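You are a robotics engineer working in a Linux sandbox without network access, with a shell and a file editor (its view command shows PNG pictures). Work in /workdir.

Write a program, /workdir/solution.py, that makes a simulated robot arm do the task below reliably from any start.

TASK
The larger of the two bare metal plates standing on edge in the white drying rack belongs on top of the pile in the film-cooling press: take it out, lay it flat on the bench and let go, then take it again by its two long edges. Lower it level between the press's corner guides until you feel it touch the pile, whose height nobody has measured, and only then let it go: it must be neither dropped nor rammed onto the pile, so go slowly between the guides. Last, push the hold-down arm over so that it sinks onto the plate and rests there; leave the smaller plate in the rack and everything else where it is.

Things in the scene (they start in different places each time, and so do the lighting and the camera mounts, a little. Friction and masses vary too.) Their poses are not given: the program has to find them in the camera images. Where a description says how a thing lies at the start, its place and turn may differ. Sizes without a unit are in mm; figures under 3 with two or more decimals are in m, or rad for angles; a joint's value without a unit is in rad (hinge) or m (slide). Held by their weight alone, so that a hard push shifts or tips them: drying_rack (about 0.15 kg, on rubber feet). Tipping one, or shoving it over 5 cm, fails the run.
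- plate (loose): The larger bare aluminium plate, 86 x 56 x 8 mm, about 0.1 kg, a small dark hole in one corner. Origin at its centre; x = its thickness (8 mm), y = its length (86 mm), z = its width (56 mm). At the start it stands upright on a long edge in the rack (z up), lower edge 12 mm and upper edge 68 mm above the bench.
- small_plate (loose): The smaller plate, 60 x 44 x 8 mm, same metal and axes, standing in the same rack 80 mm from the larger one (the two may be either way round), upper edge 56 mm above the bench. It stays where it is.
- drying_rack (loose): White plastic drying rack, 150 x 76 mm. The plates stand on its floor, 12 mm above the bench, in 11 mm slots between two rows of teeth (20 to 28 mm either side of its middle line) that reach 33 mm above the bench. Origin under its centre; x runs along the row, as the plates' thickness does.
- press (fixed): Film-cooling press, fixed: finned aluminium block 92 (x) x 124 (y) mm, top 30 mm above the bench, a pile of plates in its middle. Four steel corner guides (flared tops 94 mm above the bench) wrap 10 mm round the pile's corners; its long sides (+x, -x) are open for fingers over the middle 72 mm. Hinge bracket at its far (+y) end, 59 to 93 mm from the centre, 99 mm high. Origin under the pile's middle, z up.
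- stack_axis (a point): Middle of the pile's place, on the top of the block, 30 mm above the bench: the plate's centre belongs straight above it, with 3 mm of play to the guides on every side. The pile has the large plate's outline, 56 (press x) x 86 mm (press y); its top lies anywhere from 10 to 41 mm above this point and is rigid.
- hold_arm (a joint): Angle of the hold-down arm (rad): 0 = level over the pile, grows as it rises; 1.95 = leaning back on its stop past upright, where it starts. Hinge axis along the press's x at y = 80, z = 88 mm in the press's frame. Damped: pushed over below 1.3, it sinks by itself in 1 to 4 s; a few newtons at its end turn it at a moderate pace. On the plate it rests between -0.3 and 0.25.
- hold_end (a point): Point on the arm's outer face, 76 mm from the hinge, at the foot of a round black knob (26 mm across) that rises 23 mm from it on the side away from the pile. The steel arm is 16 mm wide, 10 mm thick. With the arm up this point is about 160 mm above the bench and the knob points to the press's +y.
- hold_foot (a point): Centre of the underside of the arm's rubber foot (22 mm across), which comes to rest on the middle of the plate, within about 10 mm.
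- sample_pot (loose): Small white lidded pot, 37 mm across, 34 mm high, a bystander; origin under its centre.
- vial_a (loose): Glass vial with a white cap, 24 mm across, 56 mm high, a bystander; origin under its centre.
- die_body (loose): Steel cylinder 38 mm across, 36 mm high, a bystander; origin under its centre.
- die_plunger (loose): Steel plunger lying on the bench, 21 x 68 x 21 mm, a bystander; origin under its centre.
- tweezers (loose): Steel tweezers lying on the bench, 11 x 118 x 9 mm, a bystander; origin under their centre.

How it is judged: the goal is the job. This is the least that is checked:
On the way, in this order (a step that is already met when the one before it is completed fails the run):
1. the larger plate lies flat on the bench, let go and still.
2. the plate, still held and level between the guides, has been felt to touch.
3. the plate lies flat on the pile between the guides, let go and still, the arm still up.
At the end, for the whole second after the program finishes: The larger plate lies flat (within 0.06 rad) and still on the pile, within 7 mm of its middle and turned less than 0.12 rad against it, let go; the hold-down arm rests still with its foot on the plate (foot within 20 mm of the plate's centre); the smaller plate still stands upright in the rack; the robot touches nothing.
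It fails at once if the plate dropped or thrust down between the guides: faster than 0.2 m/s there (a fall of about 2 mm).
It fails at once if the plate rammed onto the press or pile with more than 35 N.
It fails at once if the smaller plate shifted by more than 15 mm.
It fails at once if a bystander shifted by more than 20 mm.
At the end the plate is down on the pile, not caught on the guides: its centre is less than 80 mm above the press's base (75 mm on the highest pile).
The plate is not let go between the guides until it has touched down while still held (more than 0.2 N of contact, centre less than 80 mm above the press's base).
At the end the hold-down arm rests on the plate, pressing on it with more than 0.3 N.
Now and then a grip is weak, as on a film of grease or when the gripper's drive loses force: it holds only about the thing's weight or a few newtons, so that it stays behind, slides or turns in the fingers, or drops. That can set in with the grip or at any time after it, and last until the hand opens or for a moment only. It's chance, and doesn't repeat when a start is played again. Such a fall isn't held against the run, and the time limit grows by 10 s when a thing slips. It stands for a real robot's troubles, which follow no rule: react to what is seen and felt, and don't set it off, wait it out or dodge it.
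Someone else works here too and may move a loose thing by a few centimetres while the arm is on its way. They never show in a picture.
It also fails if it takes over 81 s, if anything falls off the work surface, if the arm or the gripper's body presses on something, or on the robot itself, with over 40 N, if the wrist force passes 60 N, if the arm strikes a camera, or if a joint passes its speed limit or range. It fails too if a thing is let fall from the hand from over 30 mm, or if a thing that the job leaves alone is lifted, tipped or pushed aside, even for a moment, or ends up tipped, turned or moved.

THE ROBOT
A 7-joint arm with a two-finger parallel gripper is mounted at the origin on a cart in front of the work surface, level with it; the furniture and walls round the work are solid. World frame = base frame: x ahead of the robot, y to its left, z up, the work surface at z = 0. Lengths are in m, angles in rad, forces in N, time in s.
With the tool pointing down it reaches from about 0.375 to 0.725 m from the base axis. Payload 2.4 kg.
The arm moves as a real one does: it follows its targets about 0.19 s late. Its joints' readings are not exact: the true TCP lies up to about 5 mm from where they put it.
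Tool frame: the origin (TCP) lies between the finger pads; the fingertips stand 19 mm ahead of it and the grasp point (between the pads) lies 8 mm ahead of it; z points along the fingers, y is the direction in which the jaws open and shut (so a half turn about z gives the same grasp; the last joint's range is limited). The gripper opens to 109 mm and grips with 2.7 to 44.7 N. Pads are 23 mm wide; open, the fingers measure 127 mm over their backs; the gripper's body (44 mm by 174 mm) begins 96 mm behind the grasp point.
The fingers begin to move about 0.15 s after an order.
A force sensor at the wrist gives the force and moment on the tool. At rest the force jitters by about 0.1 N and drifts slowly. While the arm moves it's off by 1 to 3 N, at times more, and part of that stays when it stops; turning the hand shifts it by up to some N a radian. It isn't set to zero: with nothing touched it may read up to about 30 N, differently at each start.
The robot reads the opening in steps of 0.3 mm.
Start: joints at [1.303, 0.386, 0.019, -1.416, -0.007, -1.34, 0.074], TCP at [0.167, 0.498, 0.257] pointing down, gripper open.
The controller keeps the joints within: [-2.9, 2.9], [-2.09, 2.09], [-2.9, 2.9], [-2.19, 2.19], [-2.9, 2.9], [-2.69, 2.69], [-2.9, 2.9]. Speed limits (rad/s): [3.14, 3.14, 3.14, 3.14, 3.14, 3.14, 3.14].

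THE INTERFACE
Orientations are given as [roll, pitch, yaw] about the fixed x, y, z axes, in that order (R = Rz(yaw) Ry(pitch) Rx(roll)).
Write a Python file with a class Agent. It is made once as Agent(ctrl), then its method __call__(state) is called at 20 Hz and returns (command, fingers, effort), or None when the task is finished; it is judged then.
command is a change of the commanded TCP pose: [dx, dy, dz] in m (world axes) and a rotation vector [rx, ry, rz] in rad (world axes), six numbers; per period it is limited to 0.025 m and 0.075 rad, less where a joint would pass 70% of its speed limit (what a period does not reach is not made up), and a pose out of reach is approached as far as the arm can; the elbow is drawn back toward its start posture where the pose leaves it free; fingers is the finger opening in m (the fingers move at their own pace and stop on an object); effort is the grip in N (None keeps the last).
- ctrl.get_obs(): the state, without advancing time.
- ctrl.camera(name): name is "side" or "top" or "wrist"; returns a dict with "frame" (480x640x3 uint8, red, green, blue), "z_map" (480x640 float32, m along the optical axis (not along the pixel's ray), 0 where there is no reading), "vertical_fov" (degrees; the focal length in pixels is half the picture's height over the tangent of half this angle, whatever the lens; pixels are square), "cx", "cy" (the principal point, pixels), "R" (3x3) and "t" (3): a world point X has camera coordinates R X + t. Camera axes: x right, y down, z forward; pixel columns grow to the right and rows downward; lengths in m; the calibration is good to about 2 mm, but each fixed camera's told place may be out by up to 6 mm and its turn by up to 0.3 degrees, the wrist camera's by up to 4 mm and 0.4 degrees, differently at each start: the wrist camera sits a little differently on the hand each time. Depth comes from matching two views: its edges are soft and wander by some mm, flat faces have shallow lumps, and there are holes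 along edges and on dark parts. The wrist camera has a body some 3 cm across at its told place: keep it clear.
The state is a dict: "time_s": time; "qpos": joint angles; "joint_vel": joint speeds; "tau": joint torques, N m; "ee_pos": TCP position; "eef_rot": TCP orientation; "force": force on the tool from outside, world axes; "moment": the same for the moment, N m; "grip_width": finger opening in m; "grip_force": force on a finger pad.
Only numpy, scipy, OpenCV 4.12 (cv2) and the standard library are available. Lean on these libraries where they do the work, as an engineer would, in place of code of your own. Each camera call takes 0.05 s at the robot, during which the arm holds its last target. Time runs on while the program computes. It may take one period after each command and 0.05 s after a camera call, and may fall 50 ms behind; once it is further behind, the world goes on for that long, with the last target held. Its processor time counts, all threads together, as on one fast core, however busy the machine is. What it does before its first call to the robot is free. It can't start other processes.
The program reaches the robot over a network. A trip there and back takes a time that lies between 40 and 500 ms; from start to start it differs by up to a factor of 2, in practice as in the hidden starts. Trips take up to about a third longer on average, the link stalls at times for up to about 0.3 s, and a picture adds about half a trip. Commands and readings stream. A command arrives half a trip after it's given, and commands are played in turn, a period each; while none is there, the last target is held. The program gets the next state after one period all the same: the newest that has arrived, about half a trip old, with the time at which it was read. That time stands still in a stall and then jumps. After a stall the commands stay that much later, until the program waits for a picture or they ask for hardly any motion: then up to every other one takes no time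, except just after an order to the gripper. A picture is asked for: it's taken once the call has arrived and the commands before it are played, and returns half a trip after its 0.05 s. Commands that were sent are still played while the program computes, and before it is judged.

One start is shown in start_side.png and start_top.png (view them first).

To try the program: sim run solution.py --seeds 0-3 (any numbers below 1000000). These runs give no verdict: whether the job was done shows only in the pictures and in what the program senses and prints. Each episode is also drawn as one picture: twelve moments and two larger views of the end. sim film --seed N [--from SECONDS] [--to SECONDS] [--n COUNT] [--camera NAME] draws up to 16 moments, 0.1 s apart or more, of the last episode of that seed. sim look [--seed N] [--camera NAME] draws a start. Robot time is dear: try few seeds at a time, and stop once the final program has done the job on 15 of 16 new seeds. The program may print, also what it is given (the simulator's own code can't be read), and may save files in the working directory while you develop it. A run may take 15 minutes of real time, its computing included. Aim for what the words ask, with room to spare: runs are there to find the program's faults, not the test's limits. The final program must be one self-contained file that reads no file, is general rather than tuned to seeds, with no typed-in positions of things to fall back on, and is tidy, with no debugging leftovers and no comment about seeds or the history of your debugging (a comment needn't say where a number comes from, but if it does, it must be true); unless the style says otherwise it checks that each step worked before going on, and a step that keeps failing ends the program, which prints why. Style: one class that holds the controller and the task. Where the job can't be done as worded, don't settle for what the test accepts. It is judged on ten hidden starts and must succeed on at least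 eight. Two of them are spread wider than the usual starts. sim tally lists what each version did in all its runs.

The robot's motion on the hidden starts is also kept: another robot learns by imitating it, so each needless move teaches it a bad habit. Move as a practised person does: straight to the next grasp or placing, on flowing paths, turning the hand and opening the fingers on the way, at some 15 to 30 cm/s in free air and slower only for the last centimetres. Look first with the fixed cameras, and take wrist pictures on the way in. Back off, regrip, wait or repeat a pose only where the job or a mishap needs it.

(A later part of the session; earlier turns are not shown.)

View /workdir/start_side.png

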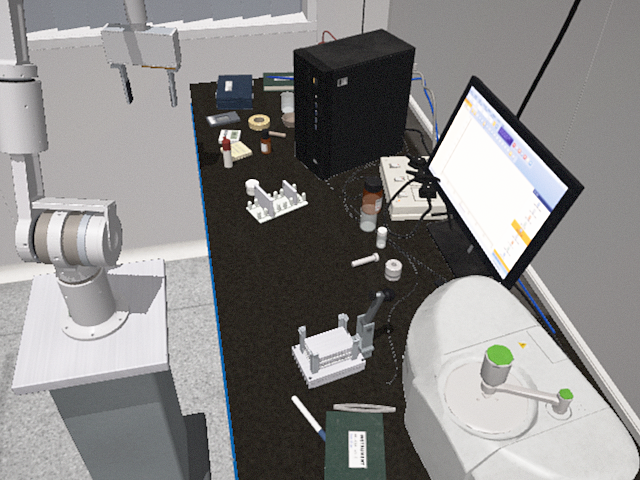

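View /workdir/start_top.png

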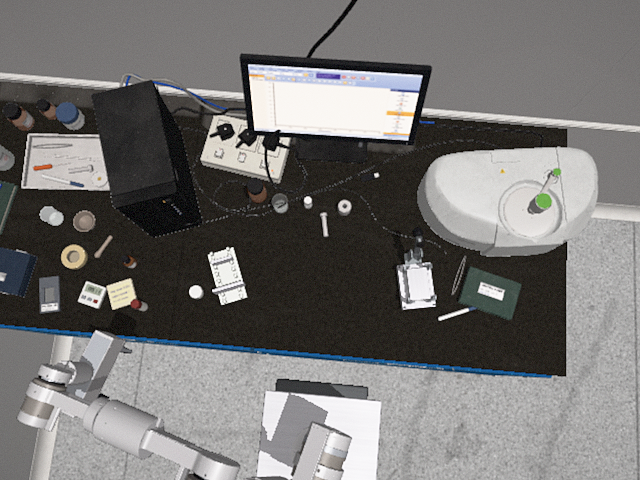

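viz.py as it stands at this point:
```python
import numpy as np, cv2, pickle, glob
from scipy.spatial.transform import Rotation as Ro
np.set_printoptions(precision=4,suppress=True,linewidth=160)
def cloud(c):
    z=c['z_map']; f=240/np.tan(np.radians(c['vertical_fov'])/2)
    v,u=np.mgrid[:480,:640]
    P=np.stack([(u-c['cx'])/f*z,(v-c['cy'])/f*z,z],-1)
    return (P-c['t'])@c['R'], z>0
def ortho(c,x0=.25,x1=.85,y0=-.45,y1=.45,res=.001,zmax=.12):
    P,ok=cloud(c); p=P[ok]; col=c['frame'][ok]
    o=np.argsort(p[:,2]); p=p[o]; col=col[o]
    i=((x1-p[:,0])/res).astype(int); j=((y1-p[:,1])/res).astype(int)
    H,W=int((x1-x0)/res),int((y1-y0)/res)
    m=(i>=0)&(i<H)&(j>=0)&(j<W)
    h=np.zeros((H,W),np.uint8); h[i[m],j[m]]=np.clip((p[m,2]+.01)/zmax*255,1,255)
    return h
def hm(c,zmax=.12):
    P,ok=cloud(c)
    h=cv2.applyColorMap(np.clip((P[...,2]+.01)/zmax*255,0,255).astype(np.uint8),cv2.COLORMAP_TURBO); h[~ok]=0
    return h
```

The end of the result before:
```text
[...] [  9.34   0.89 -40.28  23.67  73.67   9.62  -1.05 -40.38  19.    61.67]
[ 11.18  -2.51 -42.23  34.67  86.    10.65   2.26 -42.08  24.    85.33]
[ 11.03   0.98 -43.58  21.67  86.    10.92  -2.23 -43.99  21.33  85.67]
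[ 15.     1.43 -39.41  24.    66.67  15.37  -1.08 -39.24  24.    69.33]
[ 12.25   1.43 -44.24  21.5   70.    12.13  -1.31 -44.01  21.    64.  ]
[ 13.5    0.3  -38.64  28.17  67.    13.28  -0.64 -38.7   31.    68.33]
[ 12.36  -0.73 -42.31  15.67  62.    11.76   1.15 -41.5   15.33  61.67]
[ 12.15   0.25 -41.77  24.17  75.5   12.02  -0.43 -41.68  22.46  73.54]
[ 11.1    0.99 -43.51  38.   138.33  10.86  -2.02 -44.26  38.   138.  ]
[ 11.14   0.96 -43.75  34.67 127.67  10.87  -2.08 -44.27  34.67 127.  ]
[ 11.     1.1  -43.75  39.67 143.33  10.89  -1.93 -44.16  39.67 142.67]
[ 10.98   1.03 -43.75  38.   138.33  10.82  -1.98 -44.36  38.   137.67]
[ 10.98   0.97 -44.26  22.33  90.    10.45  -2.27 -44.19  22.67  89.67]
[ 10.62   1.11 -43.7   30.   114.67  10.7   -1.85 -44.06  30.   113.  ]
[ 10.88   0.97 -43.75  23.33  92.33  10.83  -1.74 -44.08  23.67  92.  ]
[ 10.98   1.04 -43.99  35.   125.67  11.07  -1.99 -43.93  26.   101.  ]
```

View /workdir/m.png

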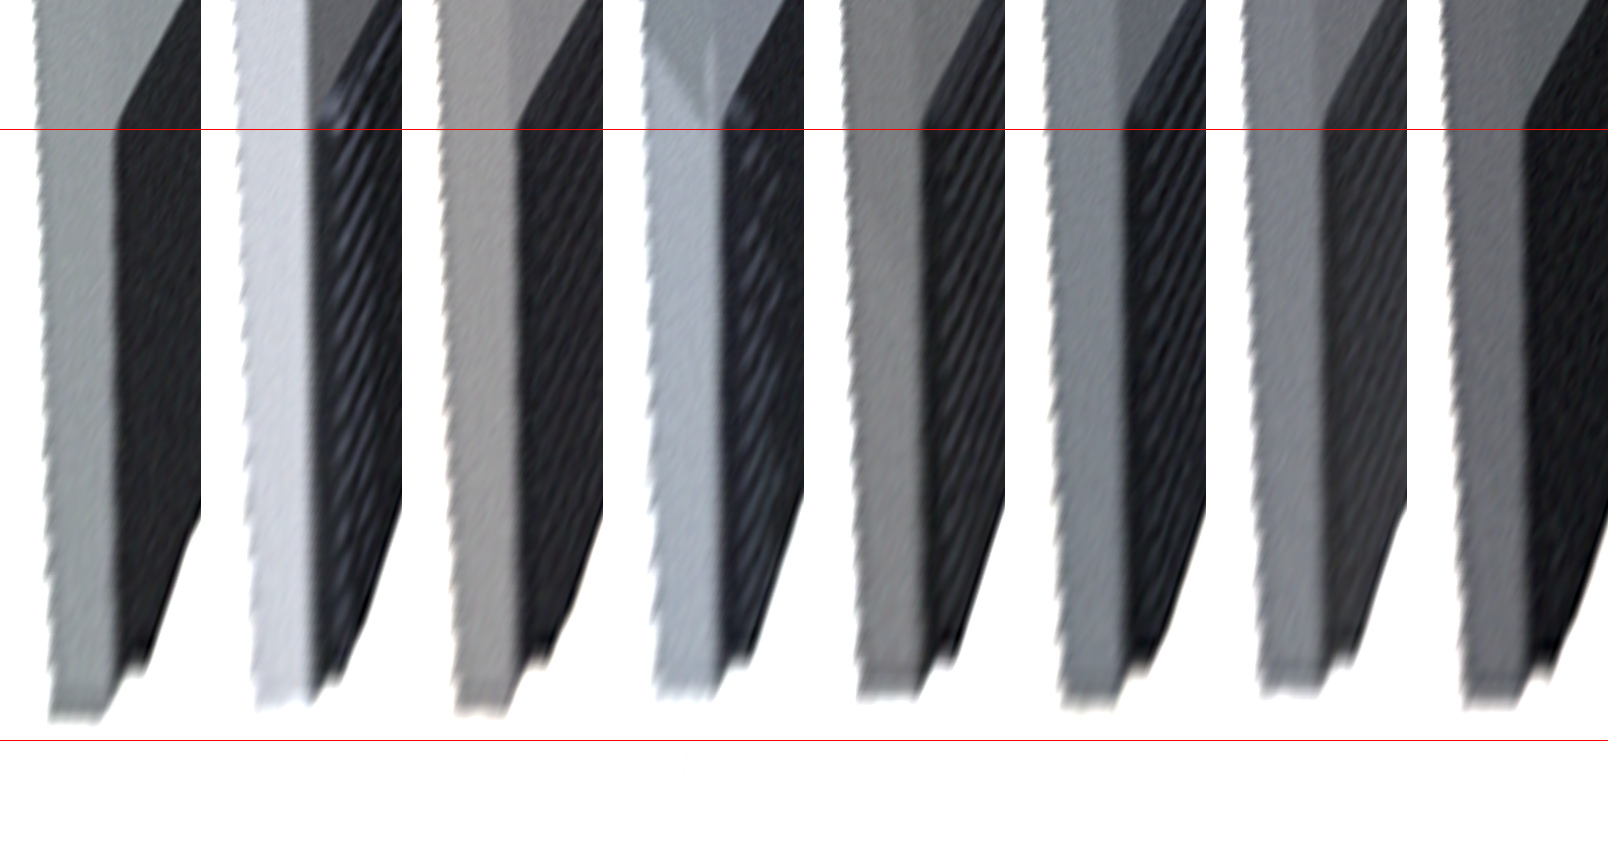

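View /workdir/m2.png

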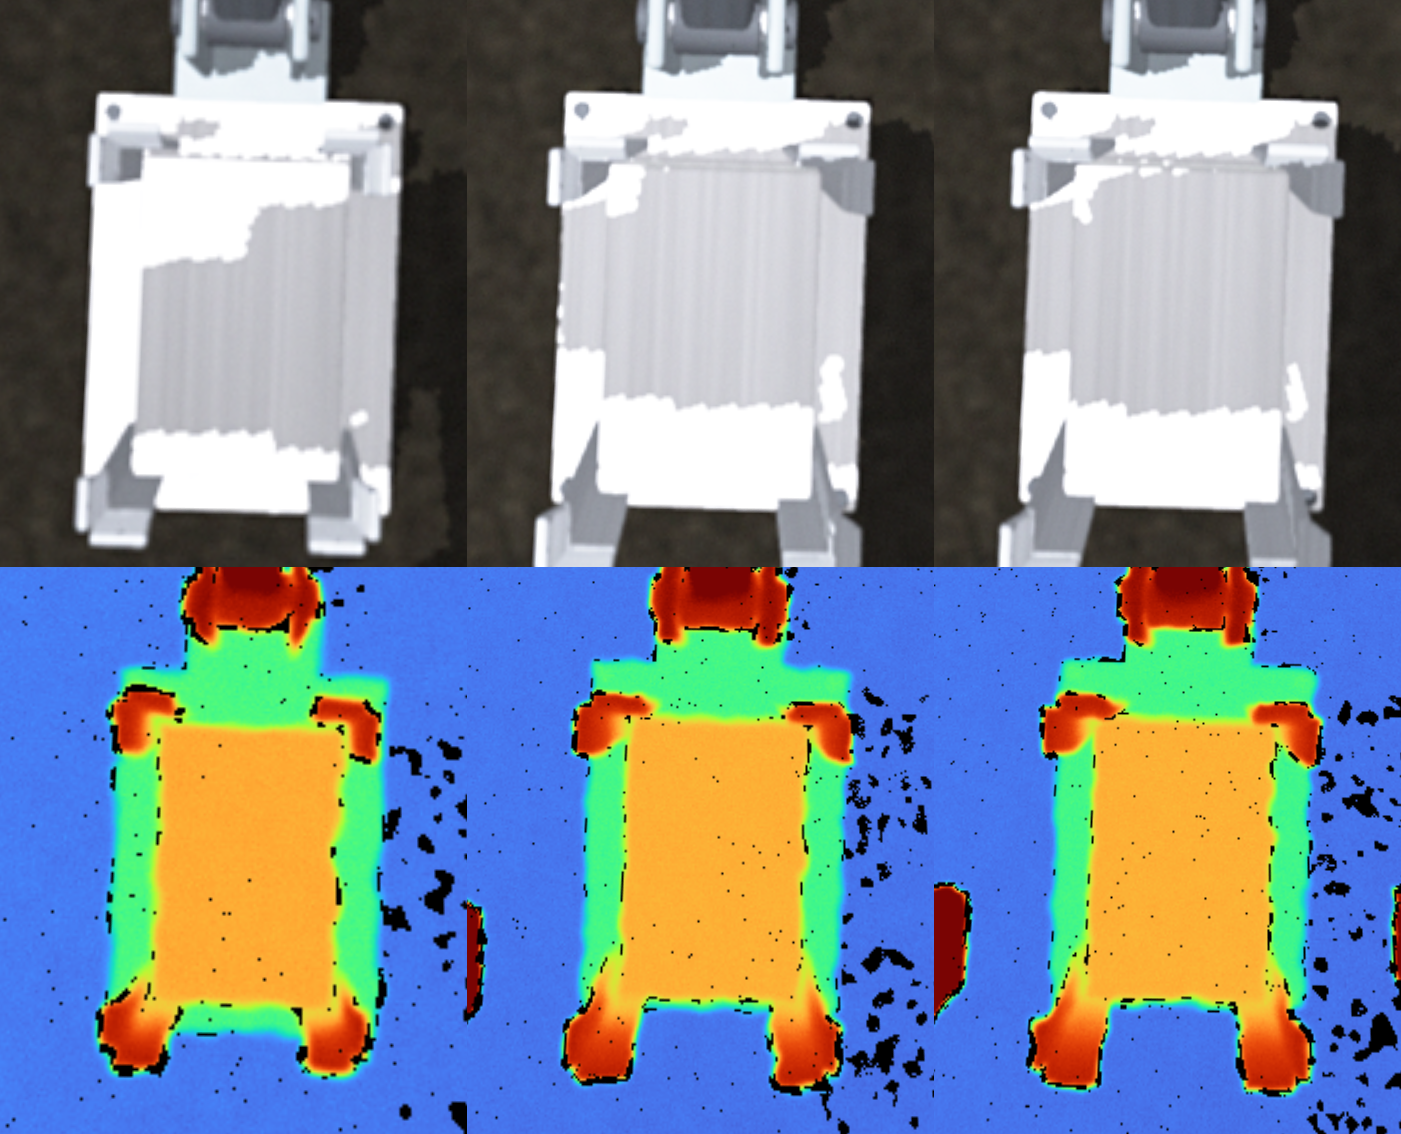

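```bash
cd /workdir; cat > solution.py <<'E'
"""Move the larger plate from the drying rack onto the pile in the press and lower the hold-down arm.

A hand pose is [x, y, z, yaw, tilt, roll]: the point midway between the fingertips, and the
hand's turn away from pointing straight down with its camera towards +x. A positive tilt leans
the wrist towards the camera's side. A plate is (centre, axes), the columns of axes being its
length, its width and the normal of the face that is seen.
"""
from collections import deque

import cv2
import numpy as np
from scipy import ndimage
from scipy.optimize import least_squares
from scipy.spatial.transform import Rotation

DT = 0.05
UP = np.array([0.0, 0.0, 1.0])

# Arm and hand (m). Hand coordinates are measured from the fingertips.
SHOULDER = np.array([0.0, 0.0, 0.226])
UPPER_ARM, FOREARM, WRIST_TO_TIP, TCP_TO_TIP = 0.468, 0.356, 0.339, 0.019
OPEN, HALF_PAD = 0.109, 0.0115
PAD_SIDE, PAD_HEEL = 0.0119, -0.0605  # where the wrist camera should see a pad's side and heel
FINGERS = np.array([(x, y, z) for x in (-0.012, 0.012) for y in (-0.06, -0.03, 0, 0.03, 0.06)
                    for z in (0, -0.035, -0.07)])
HAND = np.array(
    [(x, y, z) for x in (-0.022, 0.022) for y in np.linspace(-0.087, 0.087, 7)
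     for z in (-0.107, -0.14, -0.175)]
    + [(x, y, z) for x in (0.048, 0.085) for y in (-0.012, 0.025) for z in (-0.16, -0.198)]
    + [(r * np.cos(a), r * np.sin(a), z) for a in np.arange(8) * np.pi / 4
       for r, z in ((0.035, -0.21), (0.035, -0.25), (0.055, -0.29), (0.065, -0.34))])

# The things (m).
LENGTH, WIDTH, THICK = 0.086, 0.056, 0.008
RACK, RACK_SLOT, PLATE_TOP = (0.150, 0.076), 0.040, 0.068
BLOCK, BLOCK_TOP, GUIDE_TOP = (0.124, 0.092), 0.030, 0.094
HINGE_AHEAD, HINGE_HEIGHT, ARM_TOP = 0.080, 0.088, 0.185

# Map of the bench.
CELL = 0.01
MAP_X, MAP_Y = np.arange(0.15, 1.0, CELL), np.arange(-0.65, 0.75, CELL)

# Speeds (m/s, rad/s) and forces (N).
FREE, NEAR, GUIDED, FEEL, TURN = 0.28, 0.12, 0.018, 0.007, 1.1
GRIP, TOUCH, BUMP = 35.0, 2.5, 12.0


class Agent:
    """The task is a generator that yields one hand pose per control period."""

    def __init__(self, ctrl):
        self.ctrl = ctrl
        self.state = ctrl.get_obs()
        self.fresh = True
        self.forces = deque([self.state["force"]], maxlen=12)
        self.pose = np.zeros(6)
        self.pose = self.measured()
        self.opening, self.effort = OPEN, GRIP
        self.held = None  # the finger opening that means the plate is still in the hand
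        self.camera_error = None
        self.heights = self.bench = self.press = self.pile_top = None
        self.steps = self.task()

    def __call__(self, state):
        self.fresh = state["time_s"] > self.state["time_s"]
        self.state = state
        if self.fresh:
            self.forces.append(state["force"])
        try:
            target = next(self.steps)
        except StopIteration:
            return None
        except RuntimeError as why:
            print(f"Stopped: {why}")
            return None
        old, new = self.axes(self.pose), self.axes(target)
        shift = target[:3] - self.pose[:3] - TCP_TO_TIP * (new[:, 2] - old[:, 2])
        self.pose = target.copy()
        return np.r_[shift, Rotation.from_matrix(new @ old.T).as_rotvec()], self.opening, self.effort

    # ------------------------------------------------------------------ the task

    def task(self):
        """Do whatever the plate's present place calls for until it is on the pile."""
        plate = self.survey()
        laid = False
        for _ in range(7):
            plate, grasp = yield from self.approach(plate)
            if self.on_edge(plate):
                plate = yield from self.take_from_rack(plate, grasp)
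                continue
            laid = laid or plate[0][2] < 0.015
            offset = yield from self.take_by_long_edges(plate, grasp)
            if offset is not None and laid and (yield from self.place_on_pile(offset)):
                break
            plate = yield from self.put_aside()
        else:
            raise RuntimeError("the plate kept slipping or catching")
        yield from self.lower_hold_arm()
        print("Done: the plate is on the pile and the hold-down arm rests on it.")

    def approach(self, plate):
        """Go to just short of the plate and measure it; return it and the pose to grasp it."""
        for _ in range(4):
            grasp = self.plan_grasp(plate)
            hover = self.raised(grasp, 0.045)
            hover[:3] -= 0.02 * self.axes(grasp)[:, 2]
            yield from self.travel(hover)
            view = yield from self.look()
            seen = self.find_plate(view, plate[0], 0.14)
            if seen is None:
                yield from self.travel(np.r_[hover[:2], 0.2, hover[3], 0, 0])
                view = yield from self.look()
                seen = self.find_plate(view, plate[0], 0.3)
                if seen is None:
                    raise RuntimeError("the plate is nowhere to be seen")
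            else:
                exact = self.plan_grasp(seen, grasp)
                if np.linalg.norm(exact[:3] - grasp[:3]) < 0.03 and abs(exact - grasp)[3:].max() < 0.3:
                    return seen, exact
            plate = seen
        raise RuntimeError("the plate is never where it was last seen")

    def take_from_rack(self, plate, grasp):
        """Take the standing plate by its ends and lay it flat; return where it should be now."""
        if not (yield from self.close_on(grasp, LENGTH)):
            return plate
        side = np.sign(self.axes(grasp)[:, 0] @ plate[1][:, 2])
        lay = self.plan_lay(grasp, self.lay_tilt(plate, grasp), side)
        if lay is None:
            raise RuntimeError("no room on the bench to lay the plate down")
        yield from self.travel(self.raised(lay, 0.05), lift=0.05)
        if self.lost() and self.pose[2] - grasp[2] < 0.07 and np.linalg.norm(self.pose[:2] - grasp[:2]) < 0.04:
            yield from self.release(OPEN)
            return plate
        return (yield from self.lay_down())

    def lay_down(self):
        """Set the held plate down on the bench below and let go; return where it should be."""
        plate = None
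        if not self.lost():
            view = yield from self.look()
            plate = self.find_plate(view, self.pose[:3], 0.075, held=True)
        if plate is None:
            yield from self.release(OPEN)
            return self.flat_plate(self.pose[:2], self.pose[3] + np.pi / 2)
        floor = self.bench_level(view, self.pose[:2])
        centre, axes = plate
        tip = self.pose[:3]
        corners = centre + np.array([(a * LENGTH / 2, b * WIDTH / 2, -THICK / 2)
                                     for a in (-1, 1) for b in (-1, 1)]) @ axes.T
        low_edge = corners[np.argsort(corners[:, 2])[:2]].mean(0)
        pivot = np.r_[low_edge[:2], floor]
        droop = np.cross(axes[:, 2], UP)
        droop *= np.arccos(axes[2, 2]) / max(np.linalg.norm(droop), 1e-9)
        # A plate that has turned in the fingers is rolled flat about its low edge.
        arc = [np.r_[pivot + Rotation.from_rotvec(droop * share).apply(tip - low_edge), self.pose[3:]]
               for share in np.linspace(0, 1, 5)]
        finger_clear = floor + HALF_PAD * abs(np.sin(self.pose[4]))
        for pose in arc:
            pose[2] = max(pose[2], finger_clear)
        path = [(self.raised(arc[0], 0.005), NEAR)]
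        if np.linalg.norm(droop) > 0.12:
            path += [(self.raised(pose, 0.004), 0.04) for pose in arc[1:]]
        yield from self.feel_down(path, self.raised(arc[-1], -0.005), 1.5 * FEEL)
        centre = self.pose[:3] + Rotation.from_rotvec(droop).apply(centre - tip)
        yield from self.release(min(OPEN, self.state["grip_width"] + 0.025))
        return self.flat_plate(centre[:2], np.arctan2(axes[1, 0], axes[0, 0]))

    def take_by_long_edges(self, plate, grasp):
        """Grasp the lying plate; return its centre in hand coordinates, or None on a miss."""
        if not (yield from self.close_on(grasp, WIDTH)):
            return None
        hand = self.measured()
        return (plate[0] - hand[:3]) @ self.axes(hand) * [1, 0, 1]

    def put_aside(self):
        """After a mishap, get the plate out of the hand; return where to look for it."""
        if self.held and not self.lost():
            lay = self.plan_lay(self.pose, 0.0, 0)
            if lay is None:
                raise RuntimeError("no room on the bench to lay the plate down")
            yield from self.travel(self.raised(lay, 0.05), lift=0.02)
            if not self.lost():
                return (yield from self.lay_down())
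        yield from self.release(WIDTH + 0.03)
        return self.flat_plate(self.pose[:2], self.pose[3], self.height_at(self.pose[:2]))

    def place_on_pile(self, offset):
        """Lower the held plate between the guides until it touches, then let go."""
        nudge = np.zeros(3)
        for _ in range(3):
            yield from self.travel(self.over_press(-0.07, GUIDE_TOP + 0.03), lift=0.02)
            if self.lost():
                return False
            view = yield from self.look()
            plate = self.find_plate(view, self.pose[:3], 0.075, held=True)
            if plate is None:
                return False
            axes = self.axes(self.pose)
            sag = np.arctan2(plate[1][:, 2] @ axes[:, 0], -plate[1][:, 2] @ axes[:, 2])
            seen = self.held_offset(view, plate)
            self.note("held", offset, seen, sag)
            if abs(sag) > 0.15 or abs(seen[0]) > 0.012:
                return False
            offset = np.r_[seen[0] if abs(seen[0] - offset[0]) > 0.002 else offset[0], 0, seen[2]]
            self.find_press(view)

            seat = self.over_press(0, self.pile_top + THICK / 2)
            seat[4] = -sag if abs(sag) > 0.015 else 0
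            seat[:3] += nudge - self.axes(seat) @ offset
            mouth = self.raised(seat, GUIDE_TOP + self.press[3] - self.pile_top + 0.003)
            path = [(self.raised(mouth, 0.016), 1.3 * NEAR), (mouth, 0.05), (self.raised(seat, 0.004), GUIDED)]
            force = yield from self.feel_down(path, self.raised(seat, -0.004), FEEL)
            if self.lost():
                return False
            if self.seated((yield from self.look(anchor=False))):
                yield from self.release(WIDTH + 0.024)
                return True
            if force is not None and np.linalg.norm(force[:2]) > 1:
                nudge[:2] += 0.0015 * force[:2] / np.linalg.norm(force[:2])
            yield from self.move([(np.r_[self.pose[:2], mouth[2] + 0.015, self.pose[3:]], 0.05)], 2 * BUMP)
        raise RuntimeError("the plate keeps catching on the guides")

    def lower_hold_arm(self):
        """Push the knob over from behind, then watch the arm sink onto the plate."""
        clear = self.raised(self.pose, GUIDE_TOP + 0.02 - self.pose[2])
        yield from self.move([(clear, NEAR)], flow=True)
        for _ in range(3):
            self.opening = 0.0
            tilt = next((t for t in -np.arange(0, 0.7, 0.1)
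                         if self.reachable(self.over_press(0.165, ARM_TOP + 0.03, t), 0.77)), -0.7)
            path = [(self.over_press(0.04, ARM_TOP + 0.02, tilt / 2), FREE),
                    (self.over_press(0.15, ARM_TOP + 0.02, tilt), FREE),
                    (self.over_press(0.158, 0.148, tilt), NEAR),
                    (self.over_press(0.075, 0.148, tilt), 0.07)]
            force = yield from self.move(path, 2 * BUMP, flow=True)
            self.note("push", force)
            self.opening = WIDTH
            yield from self.move([(self.raised(self.pose, 0.05), NEAR), (self.over_press(0.03, 0.22), NEAR)])
            if (yield from self.watch_arm_sink()):
                return
        raise RuntimeError("the hold-down arm does not come down")

    def watch_arm_sink(self):
        """Wait for the arm to come to rest; tell whether it did so on the plate."""
        last = np.inf
        for _ in range(20):
            top = self.knob_height((yield from self.look()))
            self.note("knob", top, top - self.pile_top)
            if abs(top - last) < 0.001:
                return top < HINGE_HEIGHT + 0.06
            last = top
            yield from self.wait(0.3)
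        return False

    # ------------------------------------------------------------------ motion

    @staticmethod
    def axes(pose):
        """The hand's axes, as columns, for one pose or a list of them."""
        return Rotation.from_euler("ZYX", pose[..., 3:] + [0, 0, np.pi]).as_matrix()

    @staticmethod
    def raised(pose, height):
        return pose + [0, 0, height, 0, 0, 0]

    @staticmethod
    def angles(axes, near_yaw):
        """Yaw, tilt and roll of the hand's axes, with the yaw unwrapped."""
        yaw, tilt, roll = Rotation.from_matrix(axes * [1, -1, -1]).as_euler("ZYX")
        return np.array([near_yaw + (yaw - near_yaw + np.pi) % (2 * np.pi) - np.pi, tilt, roll])

    def measured(self):
        axes = Rotation.from_euler("xyz", self.state["eef_rot"]).as_matrix()
        return np.r_[self.state["ee_pos"] + TCP_TO_TIP * axes[:, 2], self.angles(axes, self.pose[3])]

    def over_press(self, ahead, height, tilt=0.0):
        """The pose at a height, so far from the pile's middle towards the hinge."""
        x, y, yaw = self.press[:3]
        return np.array([x + ahead * np.cos(yaw), y + ahead * np.sin(yaw), height, yaw, tilt, 0])

    def lost(self):
        return self.held is not None and self.state["grip_width"] < self.held - 0.005

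    def wait(self, seconds):
        for _ in range(round(seconds / DT)):
            yield self.pose

    def settle(self):
        """Hold until the arm has caught up with its target."""
        last = self.measured()
        for _ in range(30):
            yield self.pose
            now = self.measured()
            still = abs(now - last)[:3].max() < 0.0005 and abs(now - last)[3:].max() < 0.003
            if self.fresh and still and abs(now - self.pose)[:3].max() < 0.005:
                return
            last = now

    def smooth(self, path):
        """One pose per period along (pose, speed) legs, with the corners rounded."""
        poses, times = [self.pose], [0.0]
        for pose, speed in path:
            step = pose - poses[-1]
            times.append(times[-1] + max(np.linalg.norm(step[:3]) / speed, np.linalg.norm(step[3:]) / TURN, 1e-3))
            poses.append(pose)
        clock = np.arange(-3, times[-1] / DT + 4) * DT
        window = np.hanning(9)[1:-1]
        straight = np.column_stack([np.interp(clock, times, column) for column in np.transpose(poses)])
        return ndimage.convolve1d(straight, window / window.sum(), axis=0, mode="nearest")[1:]

    def move(self, path, limit=BUMP, flow=False):
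        """Follow the legs; stop if the plate is lost, or on a force over the limit and return it."""
        rest = np.median(self.forces, axis=0)
        for pose in self.smooth(path):
            yield pose
            force = self.state["force"] - rest
            if np.linalg.norm(force) > limit:
                yield from self.halt()
                return force
            if self.lost():
                break
        return None

    def halt(self):
        """Take back the lead that the target has over the arm."""
        goal = self.measured()
        yield from np.linspace(self.pose, goal, 2 + int(abs(goal - self.pose)[:3].max() / 0.015))[1:]

    def travel(self, goal, lift=0.0):
        """Go to a pose through free air, first rising by lift."""
        if np.linalg.norm(goal - self.pose) < 0.002:
            return
        if self.held is None and self.pose[2] < 0.03:
            lift = max(lift, 0.015)
        start = self.raised(self.pose, lift)
        path = [(start, 1.3 * NEAR)] + [(pose, FREE) for pose in self.route(start, goal)[0]]
        if (yield from self.move(path, 1.5 * BUMP)) is not None:
            raise RuntimeError("the hand ran into something")

    def feel_down(self, path, deepest, speed):
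        """Follow the legs, then creep on to deepest; stop on contact and return its force."""
        slow = 1.2 * GUIDED * DT
        rest = np.median(self.forces, axis=0)
        poses = self.smooth(path + [(deepest, speed)])
        last = self.measured()
        for pose in poses:
            yield pose
            for _ in range(20):  # no advance while the link is stalled
                if self.fresh:
                    break
                yield pose
            if self.lost():
                return None
            now = self.measured()
            creeping, last = np.linalg.norm(now[:3] - last[:3]) < slow, now
            force = self.state["force"] - np.median(list(self.forces)[:-3], axis=0)
            near = now[2] < path[-1][0][2] + 0.001
            limit = TOUCH if creeping and near else 2.5 * TOUCH
            if np.linalg.norm(force) > limit or np.linalg.norm(self.state["force"] - rest) > BUMP:
                yield from self.halt()
                self.note("touch", force, now, deepest)
                return force
        self.note("no touch")
        return None

    def close_on(self, grasp, size):
        """Go in, close the fingers and tell whether they hold something of this size."""
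        self.opening = min(OPEN, size + 0.03)
        start = self.pose
        above = self.raised(grasp, 0.03)
        path = [(above, NEAR), (self.raised(grasp, 0.008), NEAR), (grasp, 0.04)]
        if (yield from self.move(path, 0.6 * BUMP)) is not None:
            self.note("bump going in", self.measured() - grasp)
            if self.measured()[2] > grasp[2] + 0.003:
                yield from self.move([(self.raised(self.pose, start[2] - self.pose[2]), NEAR)], 3 * BUMP)
                return False
            yield self.raised(self.pose, 0.001)
        self.opening, self.effort = size - 0.02, GRIP
        for _ in range(40):
            yield self.pose
            if self.state["grip_force"] > 0.5 * GRIP or self.state["grip_width"] < size - 0.006:
                break
        yield from self.wait(0.1)
        self.note("closed", self.state["grip_width"], self.state["grip_force"], self.measured() - grasp)
        if abs(self.state["grip_width"] - size) < 0.003:
            self.held = size
            return True
        yield from self.release(min(OPEN, size + 0.03))
        return False

    def release(self, opening):
        """Open the fingers until they are well clear of the plate."""
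        enough = min(self.state["grip_width"] + 0.008, opening - 0.002)
        self.held, self.opening = None, opening
        for _ in range(30):
            yield self.pose
            if self.state["grip_width"] > enough:
                return
        raise RuntimeError("the fingers do not open")

    # ------------------------------------------------------------------ planning

    @staticmethod
    def on_edge(plate):
        return plate[1][2, 2] < 0.7

    @staticmethod
    def flat_plate(xy, yaw, floor=0.0):
        return np.r_[xy, floor + THICK / 2], Rotation.from_euler("z", yaw).as_matrix()

    def reachable(self, poses, furthest=0.79):
        """Whether poses keep the elbow and the wrist joints clear of their limits."""
        axes = self.axes(poses)
        wrist = poses[..., :3] - WRIST_TO_TIP * axes[..., 2] - SHOULDER
        span = np.linalg.norm(wrist, axis=-1)
        bend = np.arccos(np.clip((FOREARM**2 + span**2 - UPPER_ARM**2) / (2 * FOREARM * span), -1, 1))
        slope, heading = np.arcsin(wrist[..., 2] / span) - bend, np.arctan2(wrist[..., 1], wrist[..., 0])
        forearm = np.stack([np.cos(slope) * np.cos(heading), np.cos(slope) * np.sin(heading), np.sin(slope)], -1)
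        hinge = np.cross(forearm, axes[..., 2])
        flex = np.linalg.norm(hinge, axis=-1)
        forearm_roll = hinge[..., 1] * np.cos(heading) - hinge[..., 0] * np.sin(heading)
        hand_roll = -np.sum(hinge * axes[..., 1], axis=-1)
        return ((span > 0.408) & (span < furthest) & (flex > 0.3)
                & (forearm_roll > -0.6 * flex) & (hand_roll > -0.8 * flex))

    @staticmethod
    def cells(xy):
        return (np.clip(np.rint((xy[..., 0] - MAP_X[0]) / CELL).astype(int), 0, len(MAP_X) - 1),
                np.clip(np.rint((xy[..., 1] - MAP_Y[0]) / CELL).astype(int), 0, len(MAP_Y) - 1))

    def height_at(self, xy):
        return min(self.heights[self.cells(xy)], GUIDE_TOP)

    def headroom(self, poses, points, margin=1):
        """How far the hand's points stay above everything within margin cells, for each pose."""
        world = poses[..., None, :3] + points @ np.swapaxes(self.axes(poses), -1, -2)
        heights = ndimage.maximum_filter(self.heights, 2 * margin + 1)
        return (world[..., 2] - heights[self.cells(world)]).min(-1)

    def route(self, start, goal):
        """Poses from start to goal that arch over what is in the way, and the arch's height."""
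        poses = np.linspace(start, goal, 21)
        points = np.vstack([FINGERS, HAND])
        if self.held:
            points = np.vstack([points, [(x, y, 0) for x in (-0.04, 0.04) for y in (-0.04, 0, 0.04)]])
        need = np.maximum(0.015 - self.headroom(poses, points), 0)
        rise = need.copy()
        for i in range(len(need)):  # the upper convex hull of the rises needed
            for j in range(i + 2, len(need)):
                rise[i:j + 1] = np.maximum(rise[i:j + 1], np.linspace(need[i], need[j], j - i + 1))
        poses[:, 2] += rise
        return np.vstack([poses, goal]), rise.max()

    def plan_grasp(self, plate, like=None):
        """The pose to grasp the plate; like is an earlier plan to keep to where possible."""
        if self.on_edge(plate):
            return self.plan_end_grasp(plate, like)
        centre, axes = plate
        normal = UP if axes[2, 2] > 0.995 else axes[:, 2]
        across = np.cross(axes[:, 0], normal)
        across /= np.linalg.norm(across)
        along = np.cross(normal, across)
        heading = np.arctan2(centre[1], centre[0])
        options = [np.r_[centre - 0.0022 * normal,
                         self.angles(np.column_stack([sign * along, sign * across, -normal]), heading)]
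                   for sign in (1, -1)]
        return min(options, key=lambda pose: abs(pose[3] - self.pose[3]) + 1.5 * abs(pose[3] - self.press[2]))

    def end_grasp(self, plate, side, lean):
        """The grasp by the plate's ends, the wrist leaning out of its plane (side 1: over the camera).

        One corner of each pad ends flush with the plate's far face, which will be its underside.
        """
        centre, axes = plate
        normal = axes[:, 2]
        length = np.cross(UP, normal)
        length /= np.linalg.norm(length)
        up = np.cross(normal, length)
        z = -np.cos(lean) * up - np.sin(lean) * normal
        x = np.cos(lean) * normal - np.sin(lean) * up
        corner = centre - THICK / 2 * normal + 2 * HALF_PAD * np.sin(lean) * up
        hand = np.column_stack([side * x, np.cross(z, side * x), z])
        return np.r_[corner + HALF_PAD * x, self.angles(hand, np.arctan2(centre[1], centre[0]))]

    def lay_tilt(self, plate, grasp):
        """The hand's tilt at which the plate, so grasped, is level."""
        normal = plate[1][:, 2] @ self.axes(grasp)
        return np.arctan2(-normal[0], -normal[2])

    def plan_end_grasp(self, plate, like):
        """Choose the side and lean that clear the furniture and leave a way to lay the plate."""
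        centre, axes = plate
        faces = [plate]
        if abs(axes[2, 2]) < 0.2:
            faces.append((centre, axes * [1, -1, -1]))
        options = []
        for face in faces:
            for side in (1, -1):
                for lean in np.radians(np.arange(20, 51, 5) if side > 0 else np.arange(35, 51, 5)):
                    options.append((self.end_grasp(face, side, lean), face, side, abs(lean - 0.65)))
        poses = np.array([option[0] for option in options])
        usable = self.reachable(poses) & self.reachable(self.raised(poses, 0.06))
        costs = np.array([option[3] for option in options]) + 0.2 * abs(poses[:, 3] - self.pose[3])
        costs += sum(0.3 * (self.headroom(poses, HAND, margin) < 0.02) for margin in (2, 3, 4, 5))
        costs += 3 * (self.headroom(poses, HAND) < 0.015)
        if like is not None:
            costs = 3 * abs(poses - like)[:, 3:].sum(1) + 3 * (self.headroom(poses, HAND) < 0.015)
        for index in np.argsort(costs):
            pose, face, side, _ = options[index]
            if usable[index] and (like is not None or self.plan_lay(pose, self.lay_tilt(face, pose), side) is not None):
                self.grasp_tilt = self.lay_tilt(face, pose)
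                return pose
        raise RuntimeError("the plate cannot be reached")

    def plan_lay(self, grasp, tilt, side):
        """The handiest pose that lays the plate on a free patch of bench, or None."""
        room = ndimage.distance_transform_edt(self.bench & (self.heights < 0.01)) * CELL
        i, j = np.nonzero(room[::2, ::2] >= 0.07)
        spots, room = np.column_stack([MAP_X[2 * i], MAP_Y[2 * j]]), room[2 * i, 2 * j]
        upright = np.column_stack([spots, np.zeros(len(spots)), np.arctan2(spots[:, 1], spots[:, 0]),
                                   np.zeros((len(spots), 2))])
        detour = (np.linalg.norm(spots - grasp[:2], axis=1)
                  + np.linalg.norm(spots - self.over_press(-0.07, 0)[:2], axis=1))
        costs = 4 * detour + 25 * np.maximum(0.11 - room, 0)
        best = [k for k in np.argsort(costs) if self.reachable(upright[k])][:120]
        if not best:
            return None
        yaws = grasp[3] + np.radians(np.arange(-150, 151, 15))
        index, yaw = (grid.ravel() for grid in np.meshgrid(best, yaws, indexing="ij"))
        behind = 0.015 * np.sign(tilt) * np.column_stack([np.cos(yaw), np.sin(yaw)])
        poses = np.column_stack([spots[index] + behind, np.full(len(yaw), HALF_PAD * abs(np.sin(tilt))),
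                                 yaw, np.full(len(yaw), tilt), np.zeros(len(yaw))])
        # The next grasp is a quarter turn from this one, and should face the way the press does.
        next_yaw = yaw + (np.pi / 2 if side else 0)
        next_yaw = self.press[2] + (next_yaw - self.press[2] + np.pi / 2) % np.pi - np.pi / 2
        costs = costs[index] + 0.35 * (abs(yaw - grasp[3]) + abs(next_yaw - yaw) + abs(next_yaw - self.press[2]))
        keep = self.reachable(poses) & self.reachable(self.raised(poses, 0.05))
        poses, costs, next_yaw = poses[keep], costs[keep], next_yaw[keep]
        if not len(poses):
            return None
        costs += sum(0.3 * (self.headroom(poses, HAND, margin) < 0.02) for margin in (3, 5))
        costs += np.where(self.headroom(poses, HAND, 2) < 0.015, np.inf, 0)
        choice, lowest = None, np.inf
        for k in np.argsort(costs)[:25]:
            if costs[k] >= lowest:
                break
            there, rise = self.route(self.raised(grasp, 0.05), self.raised(poses[k], 0.05))
            away, more = self.route(self.raised(poses[k], 0.03), np.r_[poses[k, :2], 0.065, next_yaw[k], 0, 0])
            cost = costs[k] + 8 * (rise + more)
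            if cost < lowest and self.reachable(np.vstack([there, away])).all():
                choice, lowest = poses[k], cost
        return choice

    # ------------------------------------------------------------------ the fixed camera

    @staticmethod
    def focal(view):
        return 240 / np.tan(np.radians(view["vertical_fov"]) / 2)

    def cloud(self, view):
        """World points of every second pixel, NaN where there is no depth."""
        depth = view["z_map"][::2, ::2]
        depth = np.where(depth > 0, depth, np.nan)
        v, u = np.mgrid[:480:2, :640:2]
        scale = depth / self.focal(view)
        return (np.dstack([(u - view["cx"]) * scale, (v - view["cy"]) * scale, depth]) - view["t"]) @ view["R"]

    def sample(self, view, image, points):
        """The values of an image (full or half size) where world points appear in it."""
        seen = points @ view["R"].T + view["t"]
        pixels = seen[..., :2] / seen[..., 2:] * self.focal(view) + [view["cx"], view["cy"]]
        pixels = (pixels * image.shape[0] / 480).astype(np.float32)
        return cv2.remap(image.astype(np.float32), pixels[..., 0], pixels[..., 1], cv2.INTER_LINEAR)

    @staticmethod
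    def place(frame, local, height):
        """World points from (along, across) coordinates in a frame (x, y, yaw)."""
        c, s = np.cos(frame[2]), np.sin(frame[2])
        xy = frame[:2] + np.asarray(local) @ np.array([[c, s], [-s, c]])
        return np.concatenate([xy, np.broadcast_to(height, xy.shape[:-1])[..., None]], axis=-1)

    def find_rectangle(self, view, bright, size, height):
        """The frame (x, y, yaw) of the bright rectangle of this size with dark bench round it."""
        step = 0.004
        grid = np.dstack(np.meshgrid(np.arange(0.26, 0.8, step), np.arange(-0.48, 0.52, step), indexing="ij"))
        plan = self.sample(view, bright, self.place(np.zeros(3), grid, height))
        offsets = np.dstack(np.mgrid[-26:27, -26:27]) * step
        best, frame = 0.55, None
        for yaw in np.radians(np.arange(-90, 90, 6)):
            outside = (abs(self.place(np.array([0, 0, -yaw]), offsets, 0)[..., :2]) - np.array(size) / 2).max(-1)
            inner, ring = outside < 0, (outside > 0.003) & (outside < 0.015)
            score = cv2.filter2D(plan, -1, (inner / inner.sum() - ring / ring.sum()).astype(np.float32))
            if score.max() > best:
                best, frame = score.max(), np.r_[grid.reshape(-1, 2)[score.argmax()], yaw]
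        return frame

    def mark(self, frame, along, across, height):
        """Enter a box, given by its extents in a frame, into the map."""
        local = np.dstack(np.meshgrid(np.arange(*along, CELL / 3), np.arange(-across, across, CELL / 3)))
        np.maximum.at(self.heights, self.cells(self.place(frame, local, 0)), height)

    def survey(self):
        """Map the bench and find the press and the rack from above; return the larger plate."""
        view = self.ctrl.camera("top")
        points, grey = self.cloud(view), view["frame"].min(2)
        level = abs(points[..., 2]) < 0.03
        dark = np.median(grey[::2, ::2][level & (points[..., 0] > 0.3)])
        bright = np.clip((grey - dark - 20) / 50, 0, 1)
        points[..., 2] -= np.median(points[level & (bright[::2, ::2] == 0), 2])
        rack = self.find_rectangle(view, bright, RACK, 0.012)
        press = self.find_rectangle(view, bright, BLOCK, BLOCK_TOP)
        if rack is None or press is None or np.linalg.norm(rack[:2] - press[:2]) < 0.08:
            raise RuntimeError("the rack and the press are not both in view")
        self.press = np.r_[press, 0.0]

        own_hand = (np.linalg.norm(points[..., :2] - self.pose[:2], axis=-1) < 0.2) & (points[..., 2] > 0.1)
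        keep = (points[..., 2] > -0.03) & (points[..., 0] > 0.2) & ~own_hand
        height = points[keep, 2]
        # Depth misses low things, but they stand out against the dark bench.
        height = np.maximum(np.where(height > 0.022, height, 0), 0.035 * (bright[::2, ::2][keep] > 0.6))
        self.heights = np.zeros((len(MAP_X), len(MAP_Y)))
        self.bench = np.zeros(self.heights.shape, bool)
        np.maximum.at(self.heights, self.cells(points[keep]), height)
        self.bench[self.cells(points[keep])] = True
        self.bench = ndimage.binary_closing(self.bench)
        self.mark(rack, (-RACK[0] / 2, RACK[0] / 2), LENGTH / 2, PLATE_TOP)
        self.mark(press, (-BLOCK[0] / 2, BLOCK[0] / 2), BLOCK[1] / 2, GUIDE_TOP)
        self.mark(press, (0.06, 0.14), 0.02, ARM_TOP)

        # Only the larger plate's ends stick out over the rack's sides.
        def overhang(slot):
            ends = np.dstack(np.meshgrid(slot + np.linspace(-0.006, 0.006, 5), [-0.042, -0.039, 0.039, 0.042]))
            return sum(self.sample(view, bright, self.place(rack, ends, z)).sum() for z in (0.055, PLATE_TOP))

        slot = max((-RACK_SLOT, RACK_SLOT), key=overhang)
        self.note("survey", rack, press, slot, overhang(slot), overhang(-slot))
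        axes = Rotation.from_euler("z", rack[2]).as_matrix()[:, [1, 2, 0]]
        return self.place(rack, [slot, 0], PLATE_TOP - WIDTH / 2), axes

    # ------------------------------------------------------------------ the wrist camera

    def look(self, anchor=True):
        """Take a wrist picture; with anchor, also bring the pose kept here in line with the arm's."""
        yield from self.settle()
        view = self.ctrl.camera("wrist")
        self.state = self.ctrl.get_obs()
        hand = self.measured()
        if anchor:
            self.pose = hand
        axes = self.axes(hand)
        points = self.cloud(view)
        if self.camera_error is None:
            self.camera_error = self.calibrate(view, (points - hand[:3]) @ axes)
        error = axes @ self.camera_error
        view["t"] = view["t"] + view["R"] @ error
        view["points"] = points - error
        view["local"] = (view["points"] - hand[:3]) @ axes
        view["grey"] = view["frame"].min(2)
        return view

    def calibrate(self, view, local):
        """How far from their known place the wrist camera sees the finger pads."""
        x, y, z = np.moveaxis(local, -1, 0)
        grey = view["frame"][::2, ::2].mean(2)
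        half = self.state["grip_width"] / 2
        errors = []
        for side in (1, -1):
            out = side * y - half
            finger = (abs(out) < 0.009) & (abs(x) < 0.018)
            along = (z > -0.052) & (z < -0.019)
            face = np.median(out[finger & along & (abs(x) < 0.006)])
            edge = np.median(x[finger & along & (out > face + 0.002) & (out < face + 0.006) & (x > 0.004)])
            strip = finger & (abs(x - edge + 0.0095) < 0.005) & (abs(out - face) < 0.005)
            middle = (np.median(grey[strip & along]) + np.median(grey[strip & (z < -0.069) & (z > -0.089)])) / 2
            strip &= (z > -0.074) & (z < -0.049)
            heel = np.quantile(z[strip], np.mean(grey[strip] > middle))
            errors.append([edge - PAD_SIDE, side * face, heel - PAD_HEEL])
        error = np.mean(errors, axis=0)
        self.note("camera", error, np.array(errors))
        if not np.linalg.norm(error) < 0.009:
            raise RuntimeError("the fingers are not where the wrist camera should see them")
        return error

    @staticmethod
    def bench_level(view, xy):
        """The height at which the bench appears round a place."""
        points = view["points"]
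        bench = (abs(points[..., 2]) < 0.014) & (np.linalg.norm(points[..., :2] - xy, axis=-1) < 0.13)
        bench &= view["grey"][::2, ::2] < 80
        return np.median(points[bench, 2]) if bench.sum() > 100 else 0.0

    def find_plate(self, view, near, radius, held=False):
        """Find a flat, bright face of the larger plate's size; return the plate or None."""
        points, local = view["points"], view["local"]
        floor = self.bench_level(view, near[:2])
        valid = np.isfinite(points[..., 2])
        weight = cv2.GaussianBlur(valid.astype(float), (5, 5), 0)[..., None]
        soft = cv2.GaussianBlur(np.nan_to_num(points), (5, 5), 0) / np.maximum(weight, 1e-6)
        normals = np.cross(np.gradient(soft, axis=0), np.gradient(soft, axis=1))
        normals /= np.maximum(np.linalg.norm(normals, axis=-1, keepdims=True), 1e-12)
        half = self.state["grip_width"] / 2
        own = (local[..., 2] < -0.09) | ((abs(local[..., 1]) > half - 0.001) & (local[..., 2] < 0.003))
        todo = valid & ~own & (soft[..., 2] > floor + 0.004) & (np.linalg.norm(soft - near, axis=-1) < radius)
        if held:
            todo &= abs(local[..., 1]) < half
        random = np.random.default_rng(0)
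        for _ in range(6):
            p, n = soft[todo], normals[todo]
            if len(p) < 300:
                return None
            some = random.choice(len(p), 300)
            gaps = abs(p[some] @ n[some].T - np.sum(p[some] * n[some], axis=1))
            seed = some[((gaps < 0.002) & (n[some] @ n[some].T > 0.93)).sum(0).argmax()]
            origin, normal = p[seed], n[seed]
            for _ in range(3):
                inside = (abs((p - origin) @ normal) < 0.002) & (n @ normal > 0.85)
                mask = np.zeros_like(todo)
                mask[todo] = inside
                labels = ndimage.label(mask)[0]
                face = labels == 1 + np.argmax(np.bincount(labels.ravel(), minlength=2)[1:])
                if face.sum() < 30:
                    break
                origin = soft[face].mean(0)
                basis = np.linalg.eigh(np.cov(soft[face].T))[1][:, ::-1]
                normal = basis[:, 2] * np.sign(basis[:, 2] @ normal)
            todo &= ~face
            if face.sum() < 300:
                continue
            flat = ((soft[face] - origin) @ basis[:, :2]).astype(np.float32)
            middle, size, angle = cv2.minAreaRect(flat)
            angle = np.radians(angle) + (np.pi / 2 if size[1] > size[0] else 0)
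            length = basis[:, :2] @ [np.cos(angle), np.sin(angle)]
            centre = origin + basis[:, :2] @ middle - THICK / 2 * normal
            self.note("face", face.sum(), np.array(size), centre, normal, floor)
            if 0.068 < max(size) < 0.092 and 0.036 < min(size) < 0.062:
                plate = centre, np.column_stack([length, np.cross(normal, length), normal])
                if held or not self.is_pile(plate):
                    return plate if held else self.refine_plate(view, plate, floor)
        return None

    def is_pile(self, plate):
        """Whether a face found in the press is only the top of the pile."""
        inside = np.linalg.norm(plate[0][:2] - self.press[:2]) < 0.03 and plate[1][2, 2] > 0.99
        return inside and (self.pile_top is None or plate[0][2] < self.pile_top)

    def refine_plate(self, view, plate, floor):
        """Sharpen a plate's pose with what is known of how it rests."""
        centre, axes = plate
        if abs(axes[2, 2]) < 0.2:
            standing = floor + PLATE_TOP - WIDTH / 2
            if abs(centre[2] - standing) < 0.009:  # in the rack, whose teeth hide its foot
                up = axes[:, 1] / axes[2, 1]
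                return centre + (standing - centre[2]) * up, axes
        if axes[2, 2] > 0.995 and centre[2] < floor + THICK:
            probes = [((a * LENGTH / 2, s * WIDTH), (a, 0)) for a in (-1, 1) for s in np.linspace(-0.3, 0.3, 6)]
            probes += [((s * LENGTH, a * WIDTH / 2), (0, a)) for a in (-1, 1) for s in np.linspace(-0.35, 0.35, 8)]
            frame = np.r_[centre[:2], np.arctan2(axes[1, 0], axes[0, 0])]
            frame, misfit = self.fit_outline(view, view["grey"], frame, floor + THICK, probes, 0.005)
            self.note("outline", frame, misfit)
            if misfit < 0.001:
                return self.flat_plate(frame[:2], frame[2], floor)
        return plate

    def fit_outline(self, view, image, frame, height, probes, reach):
        """Move a frame so that (point, outward normal) probes lie where the image falls off."""
        points, normals = (np.array(part, float) for part in zip(*probes))
        steps = np.linspace(-reach, reach, 61)
        for _ in range(3):
            lines = points[:, None] + steps[:, None] * normals[:, None]
            slope = ndimage.gaussian_filter1d(self.sample(view, image, self.place(frame, lines, height)), 2, order=1)
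            found = steps[slope.argmin(1)]
            turn = points[:, 0] * normals[:, 1] - points[:, 1] * normals[:, 0]
            terms = np.column_stack([normals, turn / 0.05, np.ones(len(turn))])
            fit = least_squares(lambda x: terms @ x - found, np.zeros(4), jac=lambda x: terms,
                                loss="soft_l1", f_scale=reach / 20, x_scale=0.001)
            frame = np.r_[self.place(frame, fit.x[:2], 0)[:2], frame[2] + fit.x[2] / 0.05]
        return frame, np.quantile(abs(fit.fun), 0.75)

    def held_offset(self, view, plate):
        """The held plate's centre in hand coordinates, judged by its outer end."""
        hand = self.measured()
        axes = self.axes(hand)
        centre = (plate[0] - hand[:3]) @ axes
        along = plate[1][:, 0] * np.sign(plate[1][:, 0] @ axes[:, 0])
        steps = np.arange(0.025, 0.065, 0.00025)
        lines = (plate[0] + THICK / 2 * plate[1][:, 2] + steps[:, None] * along
                 + np.linspace(-0.018, 0.018, 19)[:, None, None] * axes[:, 1])
        depth = np.where(view["z_map"] > 0, view["z_map"], np.nan)
        profile = np.nanmedian(1 / self.sample(view, depth, lines), axis=0)
        good = np.isfinite(profile)
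        profile = np.interp(steps, steps[good], profile[good])
        end = steps[ndimage.gaussian_filter1d(profile, 6, order=1).argmin()]
        return np.array([centre[0] + end - LENGTH / 2, 0, centre[2]])

    def find_press(self, view):
        """Measure the press by its block's edges, and the height of the pile."""
        points = view["points"]
        floor = self.bench_level(view, self.press[:2])
        probes = [((s, a * BLOCK[1] / 2), (0, a)) for a in (-1, 1) for s in np.linspace(-0.028, 0.028, 12)]
        probes += [((BLOCK[0] / 2, a * s), (1, 0)) for a in (-1, 1) for s in np.linspace(0.028, 0.042, 6)]
        height = np.clip(points[..., 2] - floor, 0, BLOCK_TOP)
        height = cv2.medianBlur(np.nan_to_num(height, nan=BLOCK_TOP / 2).astype(np.float32), 3)
        frame, _ = self.fit_outline(view, height, self.press[:3], floor + BLOCK_TOP, probes, 0.024)
        self.note("press by depth", frame, _)
        probes += [((0.058, a * BLOCK[1] / 2), (0, a)) for a in (-1, 1)]
        frame, misfit = self.fit_outline(view, view["grey"], frame, floor + BLOCK_TOP, probes, 0.004)
        pile = (np.linalg.norm(points[..., :2] - self.place(frame, [0.012, 0], 0)[:2], axis=-1) < 0.018)
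        pile &= points[..., 2] < floor + GUIDE_TOP
        if misfit > 0.001 or pile.sum() < 50:
            raise RuntimeError("the press cannot be made out")
        self.press, self.pile_top = np.r_[frame, floor], np.median(points[pile, 2])
        self.note("press", self.press, misfit, self.pile_top - floor)

    def seated(self, view):
        """Whether the held plate lies level at the height of the pile."""
        plate = self.find_plate(view, self.pose[:3], 0.06, held=True)
        self.note("seated", None if plate is None else (plate[0] - [*self.press[:2], self.pile_top + THICK / 2], plate[1][:, 2]))
        return (plate is not None and plate[1][2, 2] > np.cos(0.05)
                and plate[0][2] - THICK / 2 < self.pile_top + 0.003)

    def knob_height(self, view):
        """The height of the hold-down arm's highest part."""
        points = view["points"][view["local"][..., 2] > 0.01]
        local = self.place(np.array([0, 0, -self.press[2]]), points[:, :2] - self.press[:2], points[:, 2])
        arm = (abs(local[:, 1]) < 0.008) & (local[:, 0] > -0.03) & (local[:, 0] < 0.12) & (local[:, 2] < 0.2)
        top = np.sort(local[arm, 2])[-40:]
        return top.mean() if len(top) else np.inf

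    def note(self, *what):
        pass
E
python3 - <<'E'
s=open('/workdir/solution.py').read()
s=s.replace('''        side = np.sign(self.axes(grasp)[:, 0] @ plate[1][:, 2])
        lay = self.plan_lay(grasp, self.lay_tilt(plate, grasp), side)
''','''        lay = self.plan_lay(grasp, self.lay_tilt(plate, grasp))
''')
s=s.replace('''        normal = plate[1][:, 2] @ self.axes(grasp)
        return np.arctan2(-normal[0], -normal[2])''','''        normal = plate[1][:, 2] @ self.axes(grasp)
        return np.arctan(normal[0] / normal[2])''')
s=s.replace("self.plan_lay(pose, self.lay_tilt(face, pose), side)","self.plan_lay(pose, self.lay_tilt(face, pose))")
s=s.replace("                self.grasp_tilt = self.lay_tilt(face, pose)\n","")
s=s.replace("def plan_lay(self, grasp, tilt, side)","def plan_lay(self, grasp, tilt)").replace("if side else 0","if tilt else 0").replace("self.plan_lay(self.pose, 0.0, 0)","self.plan_lay(self.pose, 0.0)")
open('/workdir/solution.py','w').write(s)
E
cat > off.py <<'E'
from viz import *
import time,sys, solution
from solution import Agent
class C:
    def __init__(s,d): s.d=d
    def get_obs(s): return s.d['obs']
    def camera(s,n): return dict(s.d[n])
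Agent.note=lambda s,*w: print('   ',*w)
for f in sorted(glob.glob('d/cap*')):
    a=Agent(C(pickle.load(open(f,'rb')))); t=time.process_time(); p=a.survey(); t1=time.process_time()
    g=a.plan_grasp(p); t2=time.process_time(); l=a.plan_lay(g,a.lay_tilt(p,g))
    print(g,l,a.route(a.pose,a.raised(g,.06))[1],a.route(a.raised(g,.05),a.raised(l,.05))[1],'%.2f %.2f'%(t1-t,t2-t1))
E
OMP_NUM_THREADS=1 python3 off.py
```

```text
    survey [ 0.572   0.272  -0.2094] [ 0.528 -0.128  0.   ] 0.04 32.439377 19.903671
[ 0.6058  0.2648  0.0466 -0.2094 -0.6109  0.    ] [0.4092 0.025  0.0094 1.6232 0.9599 0.    ] 0.0 0.0014836520626958227 0.27 0.07
    survey [0.54   0.26   0.1047] [ 0.48   -0.172  -0.2094] 0.04 31.457361 19.195469
[ 0.575   0.2637  0.0474  0.1047 -0.6981 -0.    ] [ 0.4217  0.0806  0.0088 -0.6807  0.8727  0.    ] 0.0 0.01449425353555843 0.27 0.16
    survey [ 0.536   0.172  -0.8378] [ 0.52   -0.064   0.3142] -0.04 32.311348 19.900625
[ 0.5129  0.1977  0.0466  2.3038 -0.6109  0.    ] [0.3832 0.1234 0.0094 2.042  0.9599 0.    ] 0.0 0.02336635566675843 0.27 0.07
    survey [0.496  0.264  0.2094] [ 0.476  -0.116  -0.3142] 0.04 33.966522 19.4808
[0.5418 0.2737 0.0439 0.2094 0.3491 0.    ] [ 0.3389 -0.56    0.0108  0.733  -1.2217  0.    ] 0.09349293085689318 0.10349293085689319 0.27 0.24
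    survey [0.46   0.076  0.5236] [ 0.52   -0.204  -0.1047] 0.04 27.665722 13.421778
[0.4993 0.0987 0.0466 0.5236 0.6109 0.    ] [ 0.5025  0.283   0.0094 -1.0472 -0.9599  0.    ] 0.0 0.00985516531040874 0.26 0.04
    survey [0.436  0.296  0.2094] [ 0.56  -0.216  0.   ] 0.04 24.909649 18.562344
Traceback (most recent call last):
  File "/workdir/off.py", line 11, in <module>
    g=a.plan_grasp(p); t2=time.process_time(); l=a.plan_lay(g,a.lay_tilt(p,g))
  File "/workdir/solution.py", line 458, in plan_grasp
    return self.plan_end_grasp(plate, like)
           ~~~~~~~~~~~~~~~~~~~^^^^^^^^^^^^^
  File "/workdir/solution.py", line 513, in plan_end_grasp
    raise RuntimeError("the plate cannot be reached")
RuntimeError: the plate cannot be reached
```

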